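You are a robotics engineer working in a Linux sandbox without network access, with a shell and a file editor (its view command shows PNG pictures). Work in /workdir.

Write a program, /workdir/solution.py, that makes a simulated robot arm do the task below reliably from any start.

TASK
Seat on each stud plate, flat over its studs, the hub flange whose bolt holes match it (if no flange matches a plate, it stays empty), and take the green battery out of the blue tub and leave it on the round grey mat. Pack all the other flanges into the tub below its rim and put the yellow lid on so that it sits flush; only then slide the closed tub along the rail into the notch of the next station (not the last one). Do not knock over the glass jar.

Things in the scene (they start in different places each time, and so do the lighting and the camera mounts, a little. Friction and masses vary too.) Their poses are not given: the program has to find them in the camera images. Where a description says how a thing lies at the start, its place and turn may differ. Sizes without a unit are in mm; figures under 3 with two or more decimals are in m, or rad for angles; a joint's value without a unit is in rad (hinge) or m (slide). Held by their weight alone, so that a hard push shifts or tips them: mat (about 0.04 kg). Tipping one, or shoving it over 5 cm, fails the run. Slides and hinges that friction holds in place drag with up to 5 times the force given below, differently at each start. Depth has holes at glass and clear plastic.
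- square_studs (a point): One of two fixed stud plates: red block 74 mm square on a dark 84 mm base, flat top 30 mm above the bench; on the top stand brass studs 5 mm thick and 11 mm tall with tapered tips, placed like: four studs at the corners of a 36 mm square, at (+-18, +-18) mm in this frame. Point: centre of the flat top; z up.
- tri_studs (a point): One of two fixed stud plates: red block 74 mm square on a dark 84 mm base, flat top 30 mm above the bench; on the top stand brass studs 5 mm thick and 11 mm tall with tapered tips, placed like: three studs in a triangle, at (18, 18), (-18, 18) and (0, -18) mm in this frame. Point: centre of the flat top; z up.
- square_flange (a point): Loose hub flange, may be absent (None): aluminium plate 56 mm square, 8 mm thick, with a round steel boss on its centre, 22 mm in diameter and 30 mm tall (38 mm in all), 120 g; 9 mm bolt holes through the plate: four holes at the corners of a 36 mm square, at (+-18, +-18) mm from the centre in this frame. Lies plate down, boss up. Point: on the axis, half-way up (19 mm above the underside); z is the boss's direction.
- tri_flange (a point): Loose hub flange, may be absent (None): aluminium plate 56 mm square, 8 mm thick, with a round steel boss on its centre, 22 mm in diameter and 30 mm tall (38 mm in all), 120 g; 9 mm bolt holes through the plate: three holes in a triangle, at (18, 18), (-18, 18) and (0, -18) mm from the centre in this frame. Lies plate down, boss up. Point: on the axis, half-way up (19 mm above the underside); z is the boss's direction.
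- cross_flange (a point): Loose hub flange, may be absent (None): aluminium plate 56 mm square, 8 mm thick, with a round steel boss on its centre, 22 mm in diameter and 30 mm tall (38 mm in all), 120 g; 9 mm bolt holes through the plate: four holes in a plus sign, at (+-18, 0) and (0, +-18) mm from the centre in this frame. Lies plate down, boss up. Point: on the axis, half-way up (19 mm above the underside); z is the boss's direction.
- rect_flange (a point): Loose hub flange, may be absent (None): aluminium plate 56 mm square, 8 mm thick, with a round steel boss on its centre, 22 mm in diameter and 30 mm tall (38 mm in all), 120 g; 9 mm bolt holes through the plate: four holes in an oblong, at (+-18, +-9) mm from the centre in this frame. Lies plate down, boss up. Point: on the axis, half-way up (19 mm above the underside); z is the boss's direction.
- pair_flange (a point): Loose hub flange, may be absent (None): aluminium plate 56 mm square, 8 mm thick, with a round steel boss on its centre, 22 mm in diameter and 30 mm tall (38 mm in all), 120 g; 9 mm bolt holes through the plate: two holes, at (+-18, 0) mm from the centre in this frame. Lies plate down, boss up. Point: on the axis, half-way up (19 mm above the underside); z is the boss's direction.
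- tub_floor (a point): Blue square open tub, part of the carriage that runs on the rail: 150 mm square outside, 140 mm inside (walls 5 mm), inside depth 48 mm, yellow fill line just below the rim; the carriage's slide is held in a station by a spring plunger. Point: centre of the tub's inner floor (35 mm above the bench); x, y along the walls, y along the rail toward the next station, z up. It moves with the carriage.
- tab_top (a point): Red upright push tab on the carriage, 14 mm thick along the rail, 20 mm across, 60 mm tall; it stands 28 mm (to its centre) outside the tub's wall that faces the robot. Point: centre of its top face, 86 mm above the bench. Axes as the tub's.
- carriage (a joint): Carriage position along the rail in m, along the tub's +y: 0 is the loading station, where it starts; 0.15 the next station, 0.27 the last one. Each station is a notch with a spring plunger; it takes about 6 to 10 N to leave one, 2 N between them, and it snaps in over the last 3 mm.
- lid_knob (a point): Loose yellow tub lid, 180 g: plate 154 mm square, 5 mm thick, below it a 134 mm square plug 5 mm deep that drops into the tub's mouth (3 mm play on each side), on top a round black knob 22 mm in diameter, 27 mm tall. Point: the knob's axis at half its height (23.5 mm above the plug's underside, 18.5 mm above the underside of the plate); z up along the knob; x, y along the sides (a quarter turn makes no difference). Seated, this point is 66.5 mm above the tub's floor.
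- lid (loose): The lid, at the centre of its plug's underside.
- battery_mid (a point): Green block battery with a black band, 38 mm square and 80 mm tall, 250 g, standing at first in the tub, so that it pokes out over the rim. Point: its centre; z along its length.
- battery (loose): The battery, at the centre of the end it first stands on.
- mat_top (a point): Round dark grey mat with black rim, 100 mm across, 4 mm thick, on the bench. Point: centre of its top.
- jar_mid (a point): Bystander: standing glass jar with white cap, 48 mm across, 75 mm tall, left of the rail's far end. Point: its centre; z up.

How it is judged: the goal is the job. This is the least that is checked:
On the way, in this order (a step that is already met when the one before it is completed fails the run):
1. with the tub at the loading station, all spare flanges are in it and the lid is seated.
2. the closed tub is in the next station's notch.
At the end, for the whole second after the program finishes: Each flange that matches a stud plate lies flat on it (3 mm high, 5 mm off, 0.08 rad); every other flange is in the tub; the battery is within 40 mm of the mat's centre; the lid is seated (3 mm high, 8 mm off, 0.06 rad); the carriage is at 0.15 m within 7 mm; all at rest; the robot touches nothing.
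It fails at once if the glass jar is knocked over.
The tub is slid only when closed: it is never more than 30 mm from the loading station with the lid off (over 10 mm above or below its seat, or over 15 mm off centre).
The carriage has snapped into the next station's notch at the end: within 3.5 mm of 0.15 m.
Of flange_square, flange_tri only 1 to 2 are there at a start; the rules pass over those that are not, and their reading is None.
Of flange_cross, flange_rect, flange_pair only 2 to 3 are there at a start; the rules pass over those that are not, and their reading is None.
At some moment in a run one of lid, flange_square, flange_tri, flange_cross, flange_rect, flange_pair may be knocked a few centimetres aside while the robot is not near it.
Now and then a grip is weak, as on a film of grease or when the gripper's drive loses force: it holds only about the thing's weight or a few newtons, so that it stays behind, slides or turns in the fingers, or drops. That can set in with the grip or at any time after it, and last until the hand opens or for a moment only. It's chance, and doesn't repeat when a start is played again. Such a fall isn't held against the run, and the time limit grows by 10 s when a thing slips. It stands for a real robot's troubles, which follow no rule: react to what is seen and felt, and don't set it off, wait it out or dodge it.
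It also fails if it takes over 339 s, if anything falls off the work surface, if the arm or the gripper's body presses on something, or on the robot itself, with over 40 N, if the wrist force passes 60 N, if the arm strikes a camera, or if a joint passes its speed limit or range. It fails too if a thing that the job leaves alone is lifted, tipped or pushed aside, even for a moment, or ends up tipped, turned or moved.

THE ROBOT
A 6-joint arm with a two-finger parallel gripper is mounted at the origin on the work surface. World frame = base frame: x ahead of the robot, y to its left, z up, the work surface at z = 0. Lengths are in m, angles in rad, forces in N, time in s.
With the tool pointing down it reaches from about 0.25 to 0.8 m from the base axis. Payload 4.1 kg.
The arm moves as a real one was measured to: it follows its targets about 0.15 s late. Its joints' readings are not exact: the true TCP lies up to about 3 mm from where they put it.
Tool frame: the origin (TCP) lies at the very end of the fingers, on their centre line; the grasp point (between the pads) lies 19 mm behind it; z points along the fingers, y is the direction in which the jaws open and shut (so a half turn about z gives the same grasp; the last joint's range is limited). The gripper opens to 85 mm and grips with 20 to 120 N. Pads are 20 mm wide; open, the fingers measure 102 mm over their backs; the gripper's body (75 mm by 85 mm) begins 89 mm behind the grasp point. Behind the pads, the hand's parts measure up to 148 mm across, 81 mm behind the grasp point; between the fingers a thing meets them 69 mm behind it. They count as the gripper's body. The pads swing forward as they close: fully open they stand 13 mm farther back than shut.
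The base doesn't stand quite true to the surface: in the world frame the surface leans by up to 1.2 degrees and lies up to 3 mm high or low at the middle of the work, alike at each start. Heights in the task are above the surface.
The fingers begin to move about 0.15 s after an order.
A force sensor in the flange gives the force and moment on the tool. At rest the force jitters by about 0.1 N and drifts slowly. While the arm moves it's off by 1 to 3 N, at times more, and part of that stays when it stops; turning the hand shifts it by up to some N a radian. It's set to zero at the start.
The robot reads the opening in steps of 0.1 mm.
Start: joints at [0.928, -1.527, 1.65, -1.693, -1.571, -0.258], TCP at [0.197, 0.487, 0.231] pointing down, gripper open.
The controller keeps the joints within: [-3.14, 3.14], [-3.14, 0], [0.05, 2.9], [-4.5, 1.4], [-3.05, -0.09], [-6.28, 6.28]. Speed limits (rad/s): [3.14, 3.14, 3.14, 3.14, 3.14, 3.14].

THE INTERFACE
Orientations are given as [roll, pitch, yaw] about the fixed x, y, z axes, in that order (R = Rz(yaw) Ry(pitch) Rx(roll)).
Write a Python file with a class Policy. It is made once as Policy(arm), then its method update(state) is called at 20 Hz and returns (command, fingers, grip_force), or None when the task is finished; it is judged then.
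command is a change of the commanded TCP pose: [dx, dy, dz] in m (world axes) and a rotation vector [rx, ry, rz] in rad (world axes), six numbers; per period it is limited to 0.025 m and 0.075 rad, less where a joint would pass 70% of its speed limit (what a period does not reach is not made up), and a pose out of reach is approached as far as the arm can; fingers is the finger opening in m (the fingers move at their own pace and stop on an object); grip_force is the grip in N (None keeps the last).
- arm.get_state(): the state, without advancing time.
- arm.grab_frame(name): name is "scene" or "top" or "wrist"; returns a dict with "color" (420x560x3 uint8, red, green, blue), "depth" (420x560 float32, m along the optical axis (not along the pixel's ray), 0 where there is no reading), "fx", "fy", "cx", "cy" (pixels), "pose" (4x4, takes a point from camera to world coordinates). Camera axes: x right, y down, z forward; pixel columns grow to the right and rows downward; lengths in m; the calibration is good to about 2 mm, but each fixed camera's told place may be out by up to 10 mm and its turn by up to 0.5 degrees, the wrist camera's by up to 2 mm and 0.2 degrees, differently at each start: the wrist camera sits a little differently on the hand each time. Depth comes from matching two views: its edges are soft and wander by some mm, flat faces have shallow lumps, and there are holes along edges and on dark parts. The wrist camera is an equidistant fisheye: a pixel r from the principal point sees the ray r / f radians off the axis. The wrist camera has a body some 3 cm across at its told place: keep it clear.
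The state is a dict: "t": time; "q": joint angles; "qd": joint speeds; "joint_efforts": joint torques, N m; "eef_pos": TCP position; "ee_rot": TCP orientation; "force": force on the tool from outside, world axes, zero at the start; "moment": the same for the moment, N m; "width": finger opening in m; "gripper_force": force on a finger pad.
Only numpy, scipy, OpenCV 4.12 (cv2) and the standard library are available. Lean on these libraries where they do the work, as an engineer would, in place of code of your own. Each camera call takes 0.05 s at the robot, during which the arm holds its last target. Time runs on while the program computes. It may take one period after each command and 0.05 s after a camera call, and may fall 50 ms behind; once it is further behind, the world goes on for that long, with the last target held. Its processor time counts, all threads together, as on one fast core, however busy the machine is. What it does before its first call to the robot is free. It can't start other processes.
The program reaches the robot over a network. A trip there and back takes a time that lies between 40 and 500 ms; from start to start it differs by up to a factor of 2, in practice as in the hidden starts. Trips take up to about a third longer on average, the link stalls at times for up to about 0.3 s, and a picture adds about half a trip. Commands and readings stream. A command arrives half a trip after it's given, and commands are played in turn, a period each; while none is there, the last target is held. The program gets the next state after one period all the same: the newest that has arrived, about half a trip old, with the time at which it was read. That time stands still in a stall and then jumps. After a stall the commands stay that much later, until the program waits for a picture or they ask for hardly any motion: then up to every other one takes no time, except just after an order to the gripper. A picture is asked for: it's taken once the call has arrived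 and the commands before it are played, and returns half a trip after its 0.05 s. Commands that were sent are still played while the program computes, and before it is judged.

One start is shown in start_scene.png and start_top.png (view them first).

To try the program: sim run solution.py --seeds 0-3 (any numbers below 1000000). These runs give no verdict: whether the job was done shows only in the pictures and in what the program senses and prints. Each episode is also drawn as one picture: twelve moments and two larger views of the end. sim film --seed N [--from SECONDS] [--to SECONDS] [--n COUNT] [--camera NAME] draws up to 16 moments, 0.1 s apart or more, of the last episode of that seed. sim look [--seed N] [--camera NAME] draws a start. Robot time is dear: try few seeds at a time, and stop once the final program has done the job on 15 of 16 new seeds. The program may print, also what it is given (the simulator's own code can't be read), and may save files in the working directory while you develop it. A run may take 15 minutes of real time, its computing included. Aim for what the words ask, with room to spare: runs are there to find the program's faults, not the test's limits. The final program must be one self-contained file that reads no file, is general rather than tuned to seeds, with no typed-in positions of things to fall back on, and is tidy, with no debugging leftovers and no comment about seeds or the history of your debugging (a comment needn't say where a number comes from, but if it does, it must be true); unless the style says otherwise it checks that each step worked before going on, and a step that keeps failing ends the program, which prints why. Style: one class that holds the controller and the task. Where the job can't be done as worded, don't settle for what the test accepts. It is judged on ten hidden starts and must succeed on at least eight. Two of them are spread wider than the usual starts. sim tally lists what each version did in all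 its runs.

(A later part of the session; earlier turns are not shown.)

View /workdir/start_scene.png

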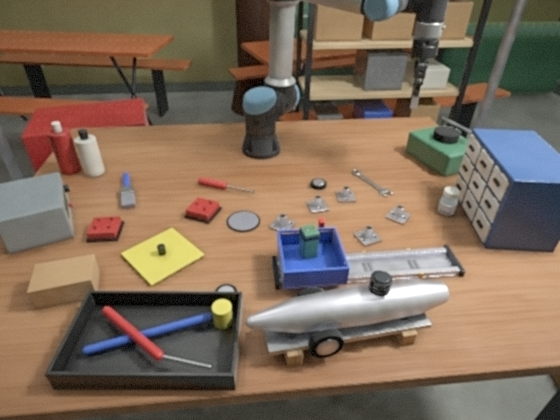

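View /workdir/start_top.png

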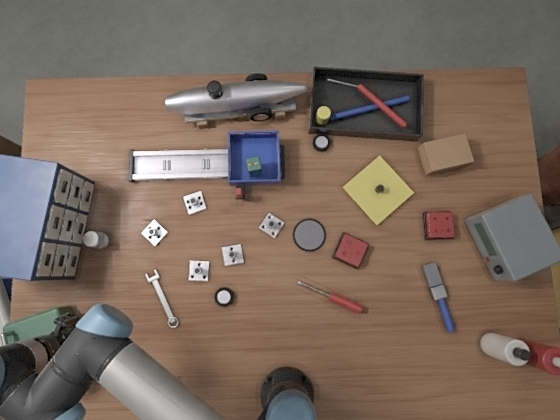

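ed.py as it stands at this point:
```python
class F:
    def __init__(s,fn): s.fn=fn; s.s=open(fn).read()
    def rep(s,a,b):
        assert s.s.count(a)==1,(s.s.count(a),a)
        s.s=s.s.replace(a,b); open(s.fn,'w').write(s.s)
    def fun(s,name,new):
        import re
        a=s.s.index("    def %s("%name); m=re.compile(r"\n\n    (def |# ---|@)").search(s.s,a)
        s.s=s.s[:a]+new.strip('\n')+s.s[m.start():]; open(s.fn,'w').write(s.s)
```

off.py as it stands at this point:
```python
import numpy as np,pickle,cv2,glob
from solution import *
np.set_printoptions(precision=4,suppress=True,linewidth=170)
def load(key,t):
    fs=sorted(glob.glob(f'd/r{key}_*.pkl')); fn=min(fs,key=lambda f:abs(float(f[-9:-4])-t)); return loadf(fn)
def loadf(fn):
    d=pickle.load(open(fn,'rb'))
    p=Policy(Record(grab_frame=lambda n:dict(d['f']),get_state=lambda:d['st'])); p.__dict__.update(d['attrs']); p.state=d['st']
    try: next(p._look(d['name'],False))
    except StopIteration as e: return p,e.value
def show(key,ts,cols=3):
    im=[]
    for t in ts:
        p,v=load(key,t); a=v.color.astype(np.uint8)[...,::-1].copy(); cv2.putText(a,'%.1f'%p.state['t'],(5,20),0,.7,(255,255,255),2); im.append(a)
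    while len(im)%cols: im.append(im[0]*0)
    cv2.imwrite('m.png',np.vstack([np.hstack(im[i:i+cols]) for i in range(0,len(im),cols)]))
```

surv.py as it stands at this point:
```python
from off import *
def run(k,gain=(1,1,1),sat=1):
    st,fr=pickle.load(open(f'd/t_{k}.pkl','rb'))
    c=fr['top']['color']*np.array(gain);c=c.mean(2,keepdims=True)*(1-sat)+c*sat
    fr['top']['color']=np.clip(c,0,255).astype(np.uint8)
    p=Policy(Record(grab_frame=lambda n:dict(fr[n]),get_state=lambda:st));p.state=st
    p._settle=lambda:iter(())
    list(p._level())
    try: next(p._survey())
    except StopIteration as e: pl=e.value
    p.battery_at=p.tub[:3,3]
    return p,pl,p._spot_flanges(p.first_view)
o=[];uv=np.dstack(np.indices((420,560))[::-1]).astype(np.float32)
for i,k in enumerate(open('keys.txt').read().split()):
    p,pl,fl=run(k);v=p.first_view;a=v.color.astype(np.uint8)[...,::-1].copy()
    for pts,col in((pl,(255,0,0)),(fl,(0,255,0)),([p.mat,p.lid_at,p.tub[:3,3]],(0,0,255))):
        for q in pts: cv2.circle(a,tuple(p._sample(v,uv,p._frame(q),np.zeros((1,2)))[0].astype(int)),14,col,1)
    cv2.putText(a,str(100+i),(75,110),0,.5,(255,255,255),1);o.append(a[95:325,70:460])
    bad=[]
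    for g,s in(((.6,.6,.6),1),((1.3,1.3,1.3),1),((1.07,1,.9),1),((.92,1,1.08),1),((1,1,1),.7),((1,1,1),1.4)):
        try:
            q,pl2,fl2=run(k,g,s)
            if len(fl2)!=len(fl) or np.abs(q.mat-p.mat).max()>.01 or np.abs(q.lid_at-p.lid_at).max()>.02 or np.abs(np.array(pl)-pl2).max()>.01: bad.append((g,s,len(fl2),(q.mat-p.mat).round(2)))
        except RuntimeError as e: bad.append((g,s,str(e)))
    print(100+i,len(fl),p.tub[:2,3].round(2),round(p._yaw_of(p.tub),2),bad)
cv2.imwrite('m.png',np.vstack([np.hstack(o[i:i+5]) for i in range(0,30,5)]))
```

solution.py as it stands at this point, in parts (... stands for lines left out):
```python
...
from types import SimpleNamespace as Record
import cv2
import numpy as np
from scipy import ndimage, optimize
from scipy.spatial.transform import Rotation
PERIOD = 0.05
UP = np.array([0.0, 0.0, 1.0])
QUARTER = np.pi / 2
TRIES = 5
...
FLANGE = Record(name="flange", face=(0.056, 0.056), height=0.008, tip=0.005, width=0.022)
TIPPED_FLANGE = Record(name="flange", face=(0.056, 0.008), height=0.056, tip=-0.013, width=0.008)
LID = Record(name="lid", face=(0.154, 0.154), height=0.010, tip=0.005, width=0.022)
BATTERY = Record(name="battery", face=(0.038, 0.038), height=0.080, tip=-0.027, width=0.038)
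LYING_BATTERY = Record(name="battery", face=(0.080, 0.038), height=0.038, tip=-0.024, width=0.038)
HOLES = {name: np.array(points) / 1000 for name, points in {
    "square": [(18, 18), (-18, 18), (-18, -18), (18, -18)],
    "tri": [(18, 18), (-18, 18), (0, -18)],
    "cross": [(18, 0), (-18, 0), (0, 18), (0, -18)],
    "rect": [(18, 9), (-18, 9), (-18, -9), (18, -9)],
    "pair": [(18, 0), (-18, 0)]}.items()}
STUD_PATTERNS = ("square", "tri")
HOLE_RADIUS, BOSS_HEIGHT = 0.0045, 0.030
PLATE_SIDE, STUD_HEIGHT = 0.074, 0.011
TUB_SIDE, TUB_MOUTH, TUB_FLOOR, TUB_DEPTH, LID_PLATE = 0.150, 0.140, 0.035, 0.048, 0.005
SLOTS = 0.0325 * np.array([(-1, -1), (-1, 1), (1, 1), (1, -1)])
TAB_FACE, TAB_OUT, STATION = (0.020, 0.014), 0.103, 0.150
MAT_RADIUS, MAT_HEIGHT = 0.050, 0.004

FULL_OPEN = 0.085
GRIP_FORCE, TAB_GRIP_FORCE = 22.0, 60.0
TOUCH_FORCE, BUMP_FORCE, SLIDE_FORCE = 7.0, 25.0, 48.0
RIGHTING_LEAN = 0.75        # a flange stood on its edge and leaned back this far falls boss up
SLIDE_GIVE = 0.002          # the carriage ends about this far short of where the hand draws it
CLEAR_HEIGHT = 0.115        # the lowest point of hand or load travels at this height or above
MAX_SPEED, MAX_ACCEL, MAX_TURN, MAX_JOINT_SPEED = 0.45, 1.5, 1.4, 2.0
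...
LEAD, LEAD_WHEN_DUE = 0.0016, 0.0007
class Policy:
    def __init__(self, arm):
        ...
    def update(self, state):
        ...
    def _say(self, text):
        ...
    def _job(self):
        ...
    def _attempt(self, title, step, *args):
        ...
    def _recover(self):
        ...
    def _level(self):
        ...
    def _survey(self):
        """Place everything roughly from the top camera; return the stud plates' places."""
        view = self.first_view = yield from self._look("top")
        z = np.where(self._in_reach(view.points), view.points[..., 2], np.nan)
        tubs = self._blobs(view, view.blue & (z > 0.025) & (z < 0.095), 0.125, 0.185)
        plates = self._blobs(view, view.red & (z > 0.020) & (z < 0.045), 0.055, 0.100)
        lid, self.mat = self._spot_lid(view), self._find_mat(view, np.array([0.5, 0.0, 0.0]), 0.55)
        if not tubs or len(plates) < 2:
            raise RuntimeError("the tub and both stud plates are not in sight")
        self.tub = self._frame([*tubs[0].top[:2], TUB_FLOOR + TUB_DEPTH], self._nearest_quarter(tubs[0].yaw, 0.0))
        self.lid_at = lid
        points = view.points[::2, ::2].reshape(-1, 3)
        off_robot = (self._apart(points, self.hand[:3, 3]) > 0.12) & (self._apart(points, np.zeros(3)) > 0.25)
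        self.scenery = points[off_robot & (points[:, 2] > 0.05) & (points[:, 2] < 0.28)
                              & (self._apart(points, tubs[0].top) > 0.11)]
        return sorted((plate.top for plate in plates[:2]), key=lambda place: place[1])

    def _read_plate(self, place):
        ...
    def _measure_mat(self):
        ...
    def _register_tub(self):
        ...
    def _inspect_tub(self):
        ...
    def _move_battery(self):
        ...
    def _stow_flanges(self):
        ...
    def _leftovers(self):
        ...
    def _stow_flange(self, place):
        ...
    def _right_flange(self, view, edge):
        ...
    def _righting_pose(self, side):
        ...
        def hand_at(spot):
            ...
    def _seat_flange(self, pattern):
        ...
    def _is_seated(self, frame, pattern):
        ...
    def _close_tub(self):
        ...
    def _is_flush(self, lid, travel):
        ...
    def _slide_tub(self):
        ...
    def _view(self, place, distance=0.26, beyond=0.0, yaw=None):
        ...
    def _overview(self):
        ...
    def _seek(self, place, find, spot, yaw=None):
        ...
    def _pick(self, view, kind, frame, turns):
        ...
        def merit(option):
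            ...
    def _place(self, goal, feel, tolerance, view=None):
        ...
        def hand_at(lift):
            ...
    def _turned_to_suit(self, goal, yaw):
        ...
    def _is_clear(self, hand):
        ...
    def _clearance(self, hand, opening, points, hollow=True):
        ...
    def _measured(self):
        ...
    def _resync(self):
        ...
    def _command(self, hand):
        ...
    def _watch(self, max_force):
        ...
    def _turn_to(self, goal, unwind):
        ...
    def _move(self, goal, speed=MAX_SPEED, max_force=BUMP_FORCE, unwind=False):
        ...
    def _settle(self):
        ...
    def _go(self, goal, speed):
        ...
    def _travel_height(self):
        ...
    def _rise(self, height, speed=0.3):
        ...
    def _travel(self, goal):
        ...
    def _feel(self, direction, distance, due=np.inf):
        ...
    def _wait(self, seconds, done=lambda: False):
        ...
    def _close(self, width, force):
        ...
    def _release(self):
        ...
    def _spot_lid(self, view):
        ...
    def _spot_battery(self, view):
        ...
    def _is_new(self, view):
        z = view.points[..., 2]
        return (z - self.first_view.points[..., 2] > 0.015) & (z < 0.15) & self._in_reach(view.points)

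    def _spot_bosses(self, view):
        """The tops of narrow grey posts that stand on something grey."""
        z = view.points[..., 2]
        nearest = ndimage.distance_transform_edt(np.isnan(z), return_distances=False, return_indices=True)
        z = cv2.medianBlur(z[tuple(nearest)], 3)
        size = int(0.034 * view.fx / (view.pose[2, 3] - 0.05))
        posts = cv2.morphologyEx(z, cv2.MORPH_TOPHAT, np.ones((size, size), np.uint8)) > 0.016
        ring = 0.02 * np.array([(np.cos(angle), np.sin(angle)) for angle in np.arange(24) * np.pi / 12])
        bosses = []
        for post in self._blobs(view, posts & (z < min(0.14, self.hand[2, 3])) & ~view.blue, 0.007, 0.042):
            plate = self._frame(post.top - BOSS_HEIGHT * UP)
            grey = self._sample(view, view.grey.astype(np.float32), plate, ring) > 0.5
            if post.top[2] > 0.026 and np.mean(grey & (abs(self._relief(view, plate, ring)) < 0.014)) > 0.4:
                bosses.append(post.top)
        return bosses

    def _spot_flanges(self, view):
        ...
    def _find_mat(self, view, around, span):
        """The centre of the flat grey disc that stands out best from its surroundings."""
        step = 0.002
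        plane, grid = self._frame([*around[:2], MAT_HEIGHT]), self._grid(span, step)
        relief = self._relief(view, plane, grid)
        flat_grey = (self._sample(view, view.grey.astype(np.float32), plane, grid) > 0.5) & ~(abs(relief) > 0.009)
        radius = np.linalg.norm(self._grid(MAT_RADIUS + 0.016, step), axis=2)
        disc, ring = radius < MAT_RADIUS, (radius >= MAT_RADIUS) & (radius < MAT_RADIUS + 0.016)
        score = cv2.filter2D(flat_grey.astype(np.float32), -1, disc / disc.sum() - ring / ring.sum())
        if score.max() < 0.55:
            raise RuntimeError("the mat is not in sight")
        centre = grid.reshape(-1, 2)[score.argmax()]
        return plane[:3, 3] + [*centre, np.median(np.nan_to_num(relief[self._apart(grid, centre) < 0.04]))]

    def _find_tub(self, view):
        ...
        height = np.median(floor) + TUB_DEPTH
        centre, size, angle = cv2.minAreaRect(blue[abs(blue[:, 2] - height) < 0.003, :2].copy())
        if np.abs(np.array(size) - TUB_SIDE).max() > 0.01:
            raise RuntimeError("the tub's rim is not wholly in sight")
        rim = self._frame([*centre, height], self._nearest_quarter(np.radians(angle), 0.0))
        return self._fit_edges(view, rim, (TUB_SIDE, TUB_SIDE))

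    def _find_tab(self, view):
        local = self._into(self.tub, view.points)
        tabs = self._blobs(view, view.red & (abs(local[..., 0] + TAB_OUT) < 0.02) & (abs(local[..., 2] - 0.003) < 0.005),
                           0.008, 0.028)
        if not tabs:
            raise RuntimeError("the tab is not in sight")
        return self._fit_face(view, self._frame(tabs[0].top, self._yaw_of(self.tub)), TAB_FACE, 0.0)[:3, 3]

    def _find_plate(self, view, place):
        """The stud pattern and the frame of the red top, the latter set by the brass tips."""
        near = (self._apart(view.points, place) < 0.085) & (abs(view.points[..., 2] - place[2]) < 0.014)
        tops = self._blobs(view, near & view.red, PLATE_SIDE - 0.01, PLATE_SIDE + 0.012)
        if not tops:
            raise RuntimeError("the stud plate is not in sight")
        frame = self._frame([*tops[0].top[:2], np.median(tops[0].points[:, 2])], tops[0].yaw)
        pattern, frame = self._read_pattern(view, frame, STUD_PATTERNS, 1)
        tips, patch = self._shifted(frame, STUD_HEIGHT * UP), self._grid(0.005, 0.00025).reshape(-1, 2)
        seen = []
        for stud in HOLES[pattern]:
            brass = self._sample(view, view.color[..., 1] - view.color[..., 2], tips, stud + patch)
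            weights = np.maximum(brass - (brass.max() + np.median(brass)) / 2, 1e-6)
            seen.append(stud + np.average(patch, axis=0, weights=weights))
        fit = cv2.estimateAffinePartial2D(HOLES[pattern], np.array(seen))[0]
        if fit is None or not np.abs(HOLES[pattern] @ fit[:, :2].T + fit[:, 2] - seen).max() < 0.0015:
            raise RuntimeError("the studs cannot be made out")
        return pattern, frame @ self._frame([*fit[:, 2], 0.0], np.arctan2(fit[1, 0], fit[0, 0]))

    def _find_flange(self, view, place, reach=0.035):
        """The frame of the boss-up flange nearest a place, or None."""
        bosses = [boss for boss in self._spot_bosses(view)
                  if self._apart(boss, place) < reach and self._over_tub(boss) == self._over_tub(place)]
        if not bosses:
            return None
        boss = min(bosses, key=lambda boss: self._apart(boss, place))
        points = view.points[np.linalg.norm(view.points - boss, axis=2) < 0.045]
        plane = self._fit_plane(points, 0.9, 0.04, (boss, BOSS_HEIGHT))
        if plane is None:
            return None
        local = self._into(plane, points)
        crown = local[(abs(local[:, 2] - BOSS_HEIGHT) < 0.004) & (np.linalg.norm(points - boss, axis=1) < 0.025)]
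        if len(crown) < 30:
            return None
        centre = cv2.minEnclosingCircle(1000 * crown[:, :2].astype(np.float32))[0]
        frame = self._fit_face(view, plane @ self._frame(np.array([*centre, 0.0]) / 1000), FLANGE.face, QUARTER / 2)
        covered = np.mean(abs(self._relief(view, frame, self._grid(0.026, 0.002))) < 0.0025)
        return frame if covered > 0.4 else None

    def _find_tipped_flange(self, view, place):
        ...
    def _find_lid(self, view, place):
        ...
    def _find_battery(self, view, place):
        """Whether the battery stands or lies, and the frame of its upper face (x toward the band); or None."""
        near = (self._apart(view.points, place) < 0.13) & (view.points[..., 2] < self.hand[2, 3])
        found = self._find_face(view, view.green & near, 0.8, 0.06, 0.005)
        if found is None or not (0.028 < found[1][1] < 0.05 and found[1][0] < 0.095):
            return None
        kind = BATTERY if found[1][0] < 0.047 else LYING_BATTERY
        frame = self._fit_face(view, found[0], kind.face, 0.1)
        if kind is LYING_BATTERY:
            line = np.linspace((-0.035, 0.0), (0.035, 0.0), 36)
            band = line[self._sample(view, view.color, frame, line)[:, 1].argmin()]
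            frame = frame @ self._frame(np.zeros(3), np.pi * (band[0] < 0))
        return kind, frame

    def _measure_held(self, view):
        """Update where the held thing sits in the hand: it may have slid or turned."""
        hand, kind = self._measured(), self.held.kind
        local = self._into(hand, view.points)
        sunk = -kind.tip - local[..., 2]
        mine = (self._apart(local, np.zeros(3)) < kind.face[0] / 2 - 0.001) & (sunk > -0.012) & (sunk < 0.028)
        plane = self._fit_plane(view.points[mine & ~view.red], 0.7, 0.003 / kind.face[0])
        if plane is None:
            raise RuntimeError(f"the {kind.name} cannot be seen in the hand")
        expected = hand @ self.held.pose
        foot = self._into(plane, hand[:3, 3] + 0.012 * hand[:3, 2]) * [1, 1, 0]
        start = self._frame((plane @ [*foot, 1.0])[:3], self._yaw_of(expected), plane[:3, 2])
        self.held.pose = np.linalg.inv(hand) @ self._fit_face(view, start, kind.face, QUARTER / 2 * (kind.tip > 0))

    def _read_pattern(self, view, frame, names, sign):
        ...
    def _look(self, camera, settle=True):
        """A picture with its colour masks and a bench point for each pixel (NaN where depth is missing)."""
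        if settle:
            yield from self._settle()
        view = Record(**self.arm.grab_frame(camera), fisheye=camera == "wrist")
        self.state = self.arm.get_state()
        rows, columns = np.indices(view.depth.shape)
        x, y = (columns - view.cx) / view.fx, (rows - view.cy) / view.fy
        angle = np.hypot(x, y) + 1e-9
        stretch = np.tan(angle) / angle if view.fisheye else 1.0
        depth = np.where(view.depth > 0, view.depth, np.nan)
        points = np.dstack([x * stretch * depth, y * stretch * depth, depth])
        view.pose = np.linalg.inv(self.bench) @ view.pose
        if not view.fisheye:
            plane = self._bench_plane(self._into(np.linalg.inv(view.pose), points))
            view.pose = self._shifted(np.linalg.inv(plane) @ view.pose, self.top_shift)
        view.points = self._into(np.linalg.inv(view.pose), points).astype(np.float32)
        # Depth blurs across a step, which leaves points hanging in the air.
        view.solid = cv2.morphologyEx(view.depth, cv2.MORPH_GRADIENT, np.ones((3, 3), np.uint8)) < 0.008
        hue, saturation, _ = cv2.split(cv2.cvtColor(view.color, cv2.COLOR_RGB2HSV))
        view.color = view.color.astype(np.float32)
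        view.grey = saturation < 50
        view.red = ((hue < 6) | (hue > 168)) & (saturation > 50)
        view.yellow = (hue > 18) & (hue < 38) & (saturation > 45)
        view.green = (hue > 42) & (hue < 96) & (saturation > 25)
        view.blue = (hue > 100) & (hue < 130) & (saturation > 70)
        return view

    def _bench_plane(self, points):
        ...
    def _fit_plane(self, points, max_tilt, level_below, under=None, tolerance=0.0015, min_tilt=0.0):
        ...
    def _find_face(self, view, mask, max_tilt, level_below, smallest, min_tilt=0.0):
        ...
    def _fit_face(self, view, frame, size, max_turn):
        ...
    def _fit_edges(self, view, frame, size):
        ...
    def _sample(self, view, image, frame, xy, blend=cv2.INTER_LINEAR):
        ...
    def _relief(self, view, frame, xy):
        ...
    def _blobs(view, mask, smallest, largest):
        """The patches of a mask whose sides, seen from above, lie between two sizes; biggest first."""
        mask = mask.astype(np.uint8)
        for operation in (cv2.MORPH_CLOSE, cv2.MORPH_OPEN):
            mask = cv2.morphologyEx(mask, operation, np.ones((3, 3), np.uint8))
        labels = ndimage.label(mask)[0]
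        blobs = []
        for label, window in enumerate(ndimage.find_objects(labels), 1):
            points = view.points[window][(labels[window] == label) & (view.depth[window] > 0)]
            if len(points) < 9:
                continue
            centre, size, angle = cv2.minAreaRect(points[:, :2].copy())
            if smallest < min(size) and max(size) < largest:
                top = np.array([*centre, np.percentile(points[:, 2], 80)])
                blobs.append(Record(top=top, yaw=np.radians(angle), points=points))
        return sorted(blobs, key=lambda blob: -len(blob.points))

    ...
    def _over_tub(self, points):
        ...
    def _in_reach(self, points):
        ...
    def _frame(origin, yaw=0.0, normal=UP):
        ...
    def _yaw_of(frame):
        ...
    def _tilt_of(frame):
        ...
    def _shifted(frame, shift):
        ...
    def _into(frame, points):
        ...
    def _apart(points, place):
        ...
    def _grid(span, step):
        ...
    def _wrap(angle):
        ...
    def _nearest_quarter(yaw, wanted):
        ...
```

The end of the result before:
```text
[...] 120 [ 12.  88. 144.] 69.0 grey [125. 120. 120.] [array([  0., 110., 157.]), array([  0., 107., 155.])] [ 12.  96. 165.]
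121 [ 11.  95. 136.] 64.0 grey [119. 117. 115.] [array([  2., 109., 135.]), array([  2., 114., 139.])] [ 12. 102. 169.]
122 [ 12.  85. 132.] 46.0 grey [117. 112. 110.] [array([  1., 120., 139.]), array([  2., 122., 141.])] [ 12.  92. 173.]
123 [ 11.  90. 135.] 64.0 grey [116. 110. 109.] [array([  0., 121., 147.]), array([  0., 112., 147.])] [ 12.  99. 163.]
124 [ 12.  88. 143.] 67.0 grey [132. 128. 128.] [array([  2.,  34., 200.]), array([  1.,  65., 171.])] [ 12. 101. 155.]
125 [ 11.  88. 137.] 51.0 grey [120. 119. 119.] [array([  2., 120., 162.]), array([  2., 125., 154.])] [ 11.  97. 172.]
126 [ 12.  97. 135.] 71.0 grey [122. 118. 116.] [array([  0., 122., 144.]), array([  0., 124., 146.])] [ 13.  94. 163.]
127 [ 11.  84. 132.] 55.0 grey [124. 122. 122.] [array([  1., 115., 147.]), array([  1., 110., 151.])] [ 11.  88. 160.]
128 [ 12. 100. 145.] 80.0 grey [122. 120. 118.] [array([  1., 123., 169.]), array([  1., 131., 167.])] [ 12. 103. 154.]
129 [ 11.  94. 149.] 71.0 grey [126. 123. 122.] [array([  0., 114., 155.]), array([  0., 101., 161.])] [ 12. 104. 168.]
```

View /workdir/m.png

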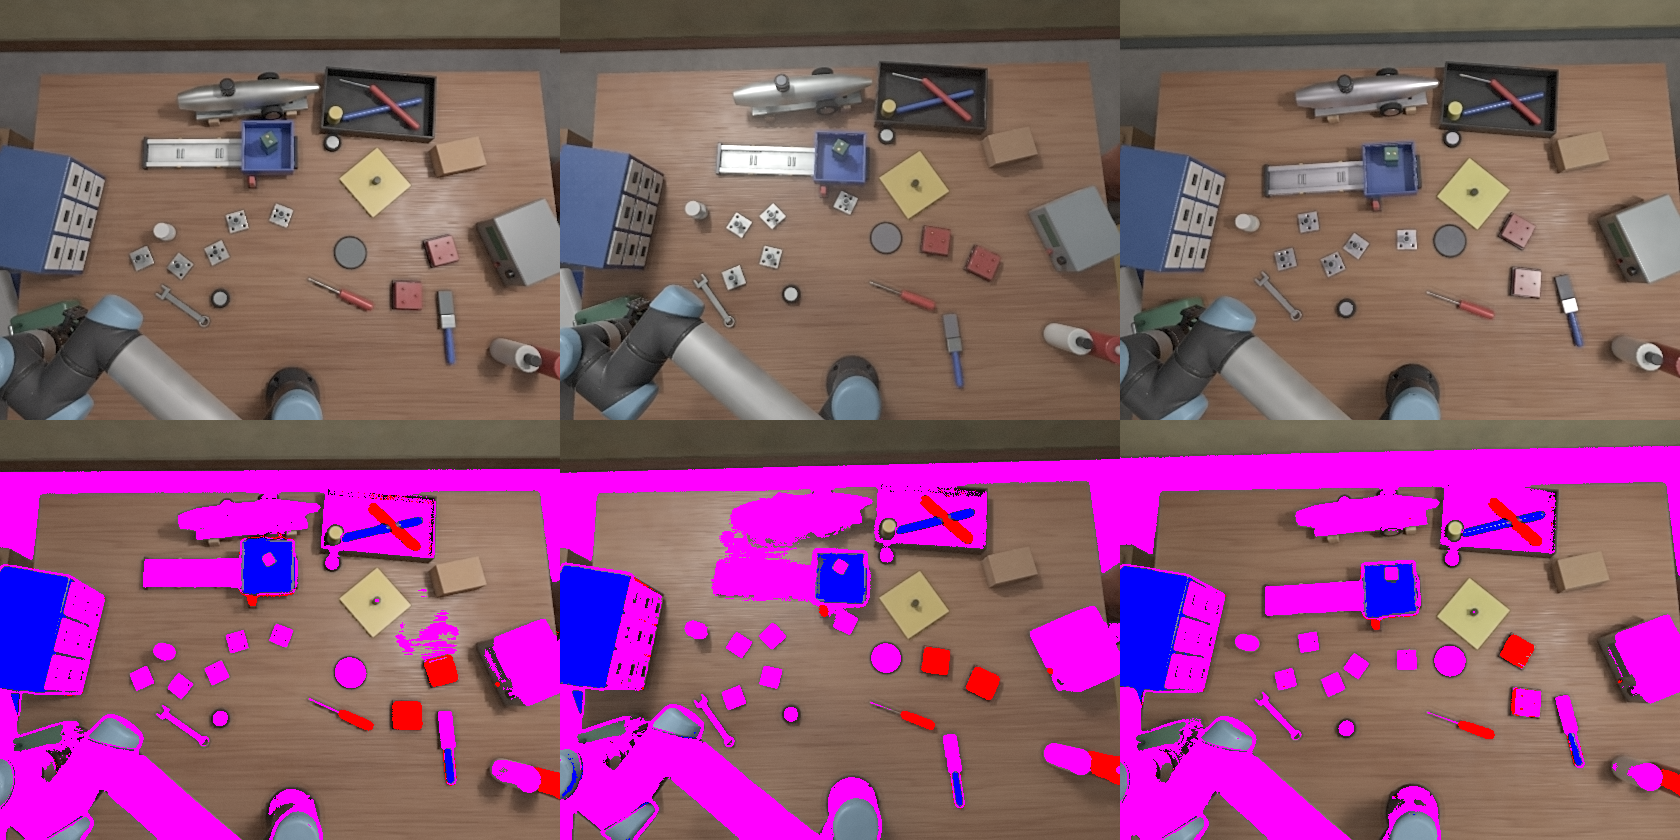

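```bash
cd /workdir; python3 - <<'E'
from ed import F
f=F('solution.py')
f.rep("""        view.grey = saturation < 50
        view.red = ((hue < 6) | (hue > 168)) & (saturation > 50)
        view.yellow = (hue > 18) & (hue < 38) & (saturation > 45)
        view.green = (hue > 42) & (hue < 96) & (saturation > 25)
        view.blue = (hue > 100) & (hue < 130) & (saturation > 70)
""","""        # Glare washes colours out but leaves their hue, so little saturation is asked of them.
        view.grey, view.neutral = saturation < 55, saturation < 28
        view.yellow = (hue > 18) & (hue < 38) & (saturation > 22)
        view.green = (hue > 42) & (hue < 96) & (saturation > 16)
        view.blue = (hue > 100) & (hue < 130) & (saturation > 28)
""")
f.rep("""        plates = self._blobs(view, view.red & (z > 0.020) & (z < 0.045), 0.055, 0.100)
""","""        plates = [blob for blob in self._blobs(view, abs(z - PLATE_HEIGHT) < 0.012, 0.06, 0.095)
                  if np.mean(abs(self._relief(view, self._frame(blob.top), self._grid(0.022, 0.002))) < 0.007) > 0.75]
        plates.sort(key=lambda plate: plate.color[1] - plate.color[0])
""")
f.rep("PLATE_SIDE, STUD_HEIGHT = 0.074, 0.011","PLATE_SIDE, PLATE_HEIGHT, STUD_HEIGHT = 0.074, 0.030, 0.011")
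f.rep("""            points = view.points[window][(labels[window] == label) & (view.depth[window] > 0)]
""","""            patch = (labels[window] == label) & (view.depth[window] > 0)
            points = view.points[window][patch]
""")
f.rep("""                blobs.append(Record(top=top, yaw=np.radians(angle), points=points))""",
"""                color = view.color[window][patch].mean(axis=0)
                blobs.append(Record(top=top, yaw=np.radians(angle), points=points, color=color))""")
f.rep("flat_grey = (self._sample(view, view.grey.astype","flat_grey = (self._sample(view, view.neutral.astype")
f.rep("near & view.red, PLATE_SIDE","near & view.solid, PLATE_SIDE")
f.rep("mine & ~view.red","mine")
f.fun("_find_tab",'''
    def _find_tab(self, view):
        x, _, z = np.moveaxis(self._into(self.tub, view.points), 2, 0)
        tops = self._blobs(view, (x < 0.018 - TAB_OUT) & (abs(z - TAB_RISE) < 0.005), 0.008, 0.028)
        for tab in tops:
            if abs(self._into(self.tub, tab.top)[0] + TAB_OUT) < 0.008:
                return self._fit_face(view, self._frame(tab.top, self._yaw_of(self.tub)), TAB_FACE, 0.0)[:3, 3]
        raise RuntimeError("the tab is not in sight")
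''')
f.rep("TAB_FACE, TAB_OUT, STATION = (0.020, 0.014), 0.103, 0.150","TAB_FACE, TAB_OUT, TAB_RISE = (0.020, 0.014), 0.103, 0.003  # out from the tub's centre, up from its rim\nSTATION = 0.150")
f.rep("""        found = self._find_face(view, view.green & near, 0.8, 0.06, 0.005)
""","""        z = view.points[..., 2]
        standing = (self._over_tub(view.points) & (abs(z - TUB_FLOOR - BATTERY.height) < 0.008)
                    | (self._apart(view.points, self.mat) < 0.04) & (abs(z - MAT_HEIGHT - BATTERY.height) < 0.008))
        found = self._find_face(view, (view.green | standing) & near & (z > 0.02), 0.8, 0.06, 0.005)
""")
f.rep("""            weights = np.maximum(brass""","""            if brass.max() - np.median(brass) < 8:
                brass = np.nan_to_num(self._relief(view, tips, stud + patch), nan=-STUD_HEIGHT) / 0.001
            weights = np.maximum(brass""")
f.rep("the latter set by the brass tips.","set by the studs' colour or, in glare, their height.")
f.rep("""        return frame if covered > 0.4 else None""","""        around = np.mean(abs(self._relief(view, frame, 0.045 * CIRCLE)) < 0.0025)
        return frame if covered > 0.4 and around < 0.7 else None""")
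f.rep("""        ring = 0.02 * np.array([(np.cos(angle), np.sin(angle)) for angle in np.arange(24) * np.pi / 12])
        bosses = []
        for post in self._blobs(view, posts & (z < min(0.14, self.hand[2, 3])) & ~view.blue, 0.007, 0.042):
""","""        walls = abs(np.abs(self._into(self.tub, view.points)[..., :2]).max(axis=2) - TUB_SIDE / 2) < 0.015
        ring, bosses = 0.02 * CIRCLE, []
        for post in self._blobs(view, posts & (z < min(0.14, self.hand[2, 3])) & ~(walls & view.blue), 0.007, 0.042):
""")
f.rep("            if post.top[2] > 0.026 and np.mean(grey & (","            grey |= self._over_tub(post.top)  # in there the metal mirrors the blue\n            if post.top[2] > 0.026 and np.mean(grey & (")
f.rep("TRIES = 5","CIRCLE = np.array([(np.cos(angle), np.sin(angle)) for angle in np.arange(24) * np.pi / 12])\nTRIES = 5")
g=F('surv.py')
g.rep("((1.07,1,.9),1),((.92,1,1.08),1),((1,1,1),.7)","((1.03,1,.96),1),((.96,1,1.04),1),((1,1,1),.45)")
E
python3 surv.py | grep -v '\[\]$'
cat > chk.py <<'E'
from off import *
# replay logged wrist frames through the detectors
for fn in sorted(glob.glob('d/r*.pkl')):
    p,v=loadf(fn)
    if not v.fisheye or p.tub is None: continue
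    c=v.pose[:3,3].copy();msg=[]
    try:
        for pat,F in p.plates.items():
            if p._apart(c,F[:3,3])<.01 and not p._find_flange(v,F[:3,3]) is not None:
                q,G=p._find_plate(v,F[:3,3]);msg.append(('plate',pat==q,(1000*(G-F)[:3,3]).round(1)))
        if p._apart(c,p.tub[:3,3])<.012 and abs(c[2]-.363)<.006:
            p._view=lambda *a:iter_ret(v)
            def iter_ret(v):
                return v
                yield
            try: next(p._inspect_tub())
            except StopIteration as e: msg.append(('tub',len(p.in_tub),len(p.free_slots),len(e.value),bool(p.held)))
        if p.battery_at is not None and not p.held and abs(p._apart(c,p.battery_at)-.025)<.002:
            r=p._find_battery(v,p.battery_at);msg.append(('bat',r is not None))
        if p.lid_at is not None and not p.held and abs(p._apart(c,p.lid_at)-.025)<.002:
            r=p._find_lid(v,p.lid_at);msg.append(('lid',r is not None))
            if p.lid_at[2]>.05: msg.append(p._into(p.tub,p._find_tab(v)))
    except RuntimeError as e: msg.append(str(e))
    if msg: print(fn[3:-4],*msg)
E
python3 chk.py
```

View /workdir/m.png

```text
100 4 [0.67 0.05] -0.11 [((1, 1, 1), 0.45, 7, array([0., 0., 0.]))]
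101 3 [0.69 0.03] -0.0 [((1, 1, 1), 0.45, 6, array([0., 0., 0.]))]
102 5 [0.71 0.07] -0.03 [((0.96, 1, 1.04), 1, 6, array([0., 0., 0.])), ((1, 1, 1), 0.45, 7, array([0., 0., 0.]))]
103 3 [0.63 0.12] 0.06 [((1, 1, 1), 0.45, 5, array([-0.,  0., -0.]))]
104 4 [ 0.61 -0.03] -0.05 [((0.96, 1, 1.04), 1, 'the mat is not in sight'), ((1, 1, 1), 0.45, 5, array([ 0.,  0., -0.]))]
105 4 [ 0.63 -0.07] 0.0 [((0.96, 1, 1.04), 1, 'the mat is not in sight'), ((1, 1, 1), 0.45, 5, array([0., 0., 0.]))]
106 4 [ 0.64 -0.  ] -0.0 [((0.96, 1, 1.04), 1, 'the mat is not in sight'), ((1, 1, 1), 0.45, 6, array([ 0.,  0., -0.]))]
107 4 [0.69 0.01] -0.01 [((1, 1, 1), 0.45, 5, array([0., 0., 0.]))]
108 5 [0.68 0.13] -0.04 [((1, 1, 1), 0.45, 7, array([ 0.  ,  0.01, -0.  ]))]
109 3 [0.67 0.  ] -0.02 [((0.96, 1, 1.04), 1, 'the mat is not in sight'), ((1, 1, 1), 0.45, 5, array([-0.  ,  0.01, -0.  ]))]
110 5 [0.7  0.06] -0.02 [((1, 1, 1), 0.45, 6, array([0., 0., 0.]))]
111 4 [0.7  0.08] -0.01 [((1, 1, 1), 0.45, 5, array([ 0.,  0., -0.]))]
112 5 [0.65 0.14] -0.13 [((1, 1, 1), 0.45, 8, array([0., 0., 0.]))]
113 3 [0.7  0.08] -0.01 [((0.96, 1, 1.04), 1, 'the mat is not in sight'), ((1, 1, 1), 0.45, 4, array([ 0.,  0., -0.]))]
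114 3 [0.65 0.03] -0.0 [((0.96, 1, 1.04), 1, 'the mat is not in sight'), ((1, 1, 1), 0.45, 6, array([-0.,  0., -0.]))]
115 4 [0.7  0.09] 0.05 [((0.96, 1, 1.04), 1, 'the mat is not in sight'), ((1, 1, 1), 0.45, 7, array([ 0.,  0., -0.]))]
116 3 [0.7  0.14] 0.09 [((0.96, 1, 1.04), 1, 'the mat is not in sight'), ((1, 1, 1), 0.45, 4, array([0., 0., 0.]))]
117 4 [0.65 0.02] -0.01 [((1, 1, 1), 0.45, 5, array([ 0.,  0., -0.]))]
118 5 [0.68 0.13] -0.01 [((0.96, 1, 1.04), 1, 'the mat is not in sight'), ((1, 1, 1), 0.45, 6, array([0., 0., 0.]))]
119 3 [0.68 0.06] -0.07 [((0.96, 1, 1.04), 1, 'the mat is not in sight'), ((1, 1, 1), 0.45, 4, array([0., 0., 0.]))]
120 4 [0.7  0.03] 0.0 [((1, 1, 1), 0.45, 6, array([-0.,  0.,  0.]))]
121 5 [ 0.62 -0.03] 0.03 [((1, 1, 1), 0.45, 6, array([0., 0., 0.]))]
122 5 [0.65 0.01] -0.06 [((1, 1, 1), 0.45, 6, array([0., 0., 0.]))]
123 3 [0.61 0.01] -0.04 [((1, 1, 1), 0.45, 5, array([-0.,  0.,  0.]))]
124 5 [0.64 0.05] 0.05 [((1, 1, 1), 0.45, 6, array([ 0.,  0., -0.]))]
125 4 [0.67 0.03] -0.03 [((1, 1, 1), 0.45, 6, array([-0.,  0.,  0.]))]
126 4 [0.6  0.11] 0.1 [((1, 1, 1), 0.45, 5, array([0., 0., 0.]))]
127 5 [0.7  0.04] 0.07 [((1.03, 1, 0.96), 1, 4, array([-0., -0., -0.])), ((1, 1, 1), 0.45, 6, array([ 0.  ,  0.01, -0.  ])), ((1, 1, 1), 1.4, 4, array([-0.,  0., -0.]))]
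128 4 [0.7  0.02] -0.01 [((1, 1, 1), 0.45, 6, array([0., 0., 0.]))]
129 5 [0.68 0.02] 0.1 [((1, 1, 1), 0.45, 7, array([ 0.,  0., -0.]))]
01786_010.8 ('tub', 0, 0, 1, False)
01786_012.2 ('bat', True)
01786_018.6 ('bat', False)
01786_037.8 ('bat', True)
01786_048.7 ('tub', 0, 4, 0, False)
01786_061.5 ('tub', 0, 4, 0, True)
01786_069.4 ('tub', 1, 3, 0, False)
01786_079.4 ('tub', 1, 3, 0, False)
01786_094.7 ('plate', True, array([ 1.7, -3. ,  0.7]))
01786_115.6 ('tub', 1, 3, 0, True)
01786_124.4 ('tub', 2, 2, 0, False)
01786_135.5 ('plate', True, array([-0.2, -0.8,  0.1]))
01786_147.4 ('tub', 2, 2, 0, False)
01786_153.6 ('bat', True)
01786_155.2 ('lid', True)
01786_164.0 ('lid', True) [-0.1036  0.0455  0.0036]
01786_164.7 ('lid', True) [-0.1032  0.045   0.0036]
01786_177.3 ('lid', True) [-0.1022  0.1971  0.004 ]
15690_011.7 ('tub', 0, 0, 1, False)
15690_013.3 ('bat', True)
15690_026.8 ('bat', True)
15690_034.6 ('tub', 0, 2, 1, True)
15690_035.7 ('tub', 0, 2, 1, False)
15690_057.7 ('tub', 0, 4, 0, True)
15690_067.7 ('tub', 1, 3, 0, False)
15690_068.2 ('tub', 1, 3, 0, False)
15690_081.9 ('tub', 1, 0, 1, True)
15690_094.4 ('tub', 1, 0, 1, False)
15690_102.1 ('tub', 1, 0, 1, False)
15690_108.8 ('tub', 0, 4, 0, True)
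15690_118.9 ('tub', 1, 3, 0, False)
15690_119.4 ('tub', 1, 3, 0, False)
15690_133.2 ('tub', 1, 3, 0, True)
15690_143.4 ('tub', 2, 2, 0, False)
15690_152.6 ('plate', True, array([0.5, 0.1, 0.1]))
15690_172.1 ('tub', 2, 2, 0, True)
15690_185.2 ('tub', 2, 2, 0, False)
44195_011.8 ('tub', 0, 0, 1, False)
44195_013.3 ('bat', True)
44195_025.6 ('bat', True)
44195_033.5 ('plate', True, array([ 0.3, -2.2,  0.6]))
44195_037.5 ('tub', 0, 4, 0, False)
44195_049.2 ('plate', True, array([ 0.3, -2.2,  0.6]))
44195_067.1 ('tub', 0, 4, 0, True)
44195_075.3 ('tub', 1, 3, 0, False)
44195_083.7 ('tub', 1, 3, 0, True)
44195_092.9 ('tub', 2, 2, 0, False)
44195_101.2 ('tub', 2, 2, 0, True)
44195_110.5 ('tub', 3, 1, 0, False)
44195_120.0 ('plate', True, array([ 0.5, -1.1,  0.2]))
44195_132.5 ('tub', 3, 1, 0, False)
44195_138.8 ('bat', True)
44195_140.4 ('lid', True)
44195_149.3 ('lid', True) [-0.1027  0.0447  0.0034]
44195_160.2 ('lid', True) [-0.1024  0.0447  0.0033]
44195_160.6 ('lid', True) [-0.1023  0.0447  0.0033]
44195_173.2 ('lid', True) [-0.1005  0.1945  0.0036]
99552_012.8 ('tub', 0, 3, 1, False)
99552_014.2 ('bat', True)
99552_026.8 ('bat', True)
99552_034.6 ('tub', 0, 2, 1, True)
99552_036.0 ('tub', 0, 2, 1, False)
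99552_060.5 ('tub', 0, 4, 0, True)
99552_069.8 ('tub', 1, 3, 0, False)
99552_070.3 ('tub', 1, 3, 0, False)
99552_084.7 ('plate', True, array([-0.7, -0.8,  0.7]))
99552_103.8 ('tub', 1, 3, 0, True)
99552_113.6 ('tub', 2, 2, 0, False)
99552_123.4 ('plate', True, array([ 0.1, -0.4,  0.1]))
99552_142.2 ('tub', 2, 2, 0, True)
99552_151.2 ('tub', 3, 1, 0, False)
99552_151.8 ('tub', 3, 1, 0, False)
99552_158.3 ('bat', True)
99552_160.1 ('lid', True)
99552_168.6 ('lid', True) [-0.1023  0.0445  0.0036]
99552_169.3 ('lid', True) [-0.1017  0.0442  0.0036]
99552_182.1 ('lid', True) [-0.102   0.1947  0.0038]
```

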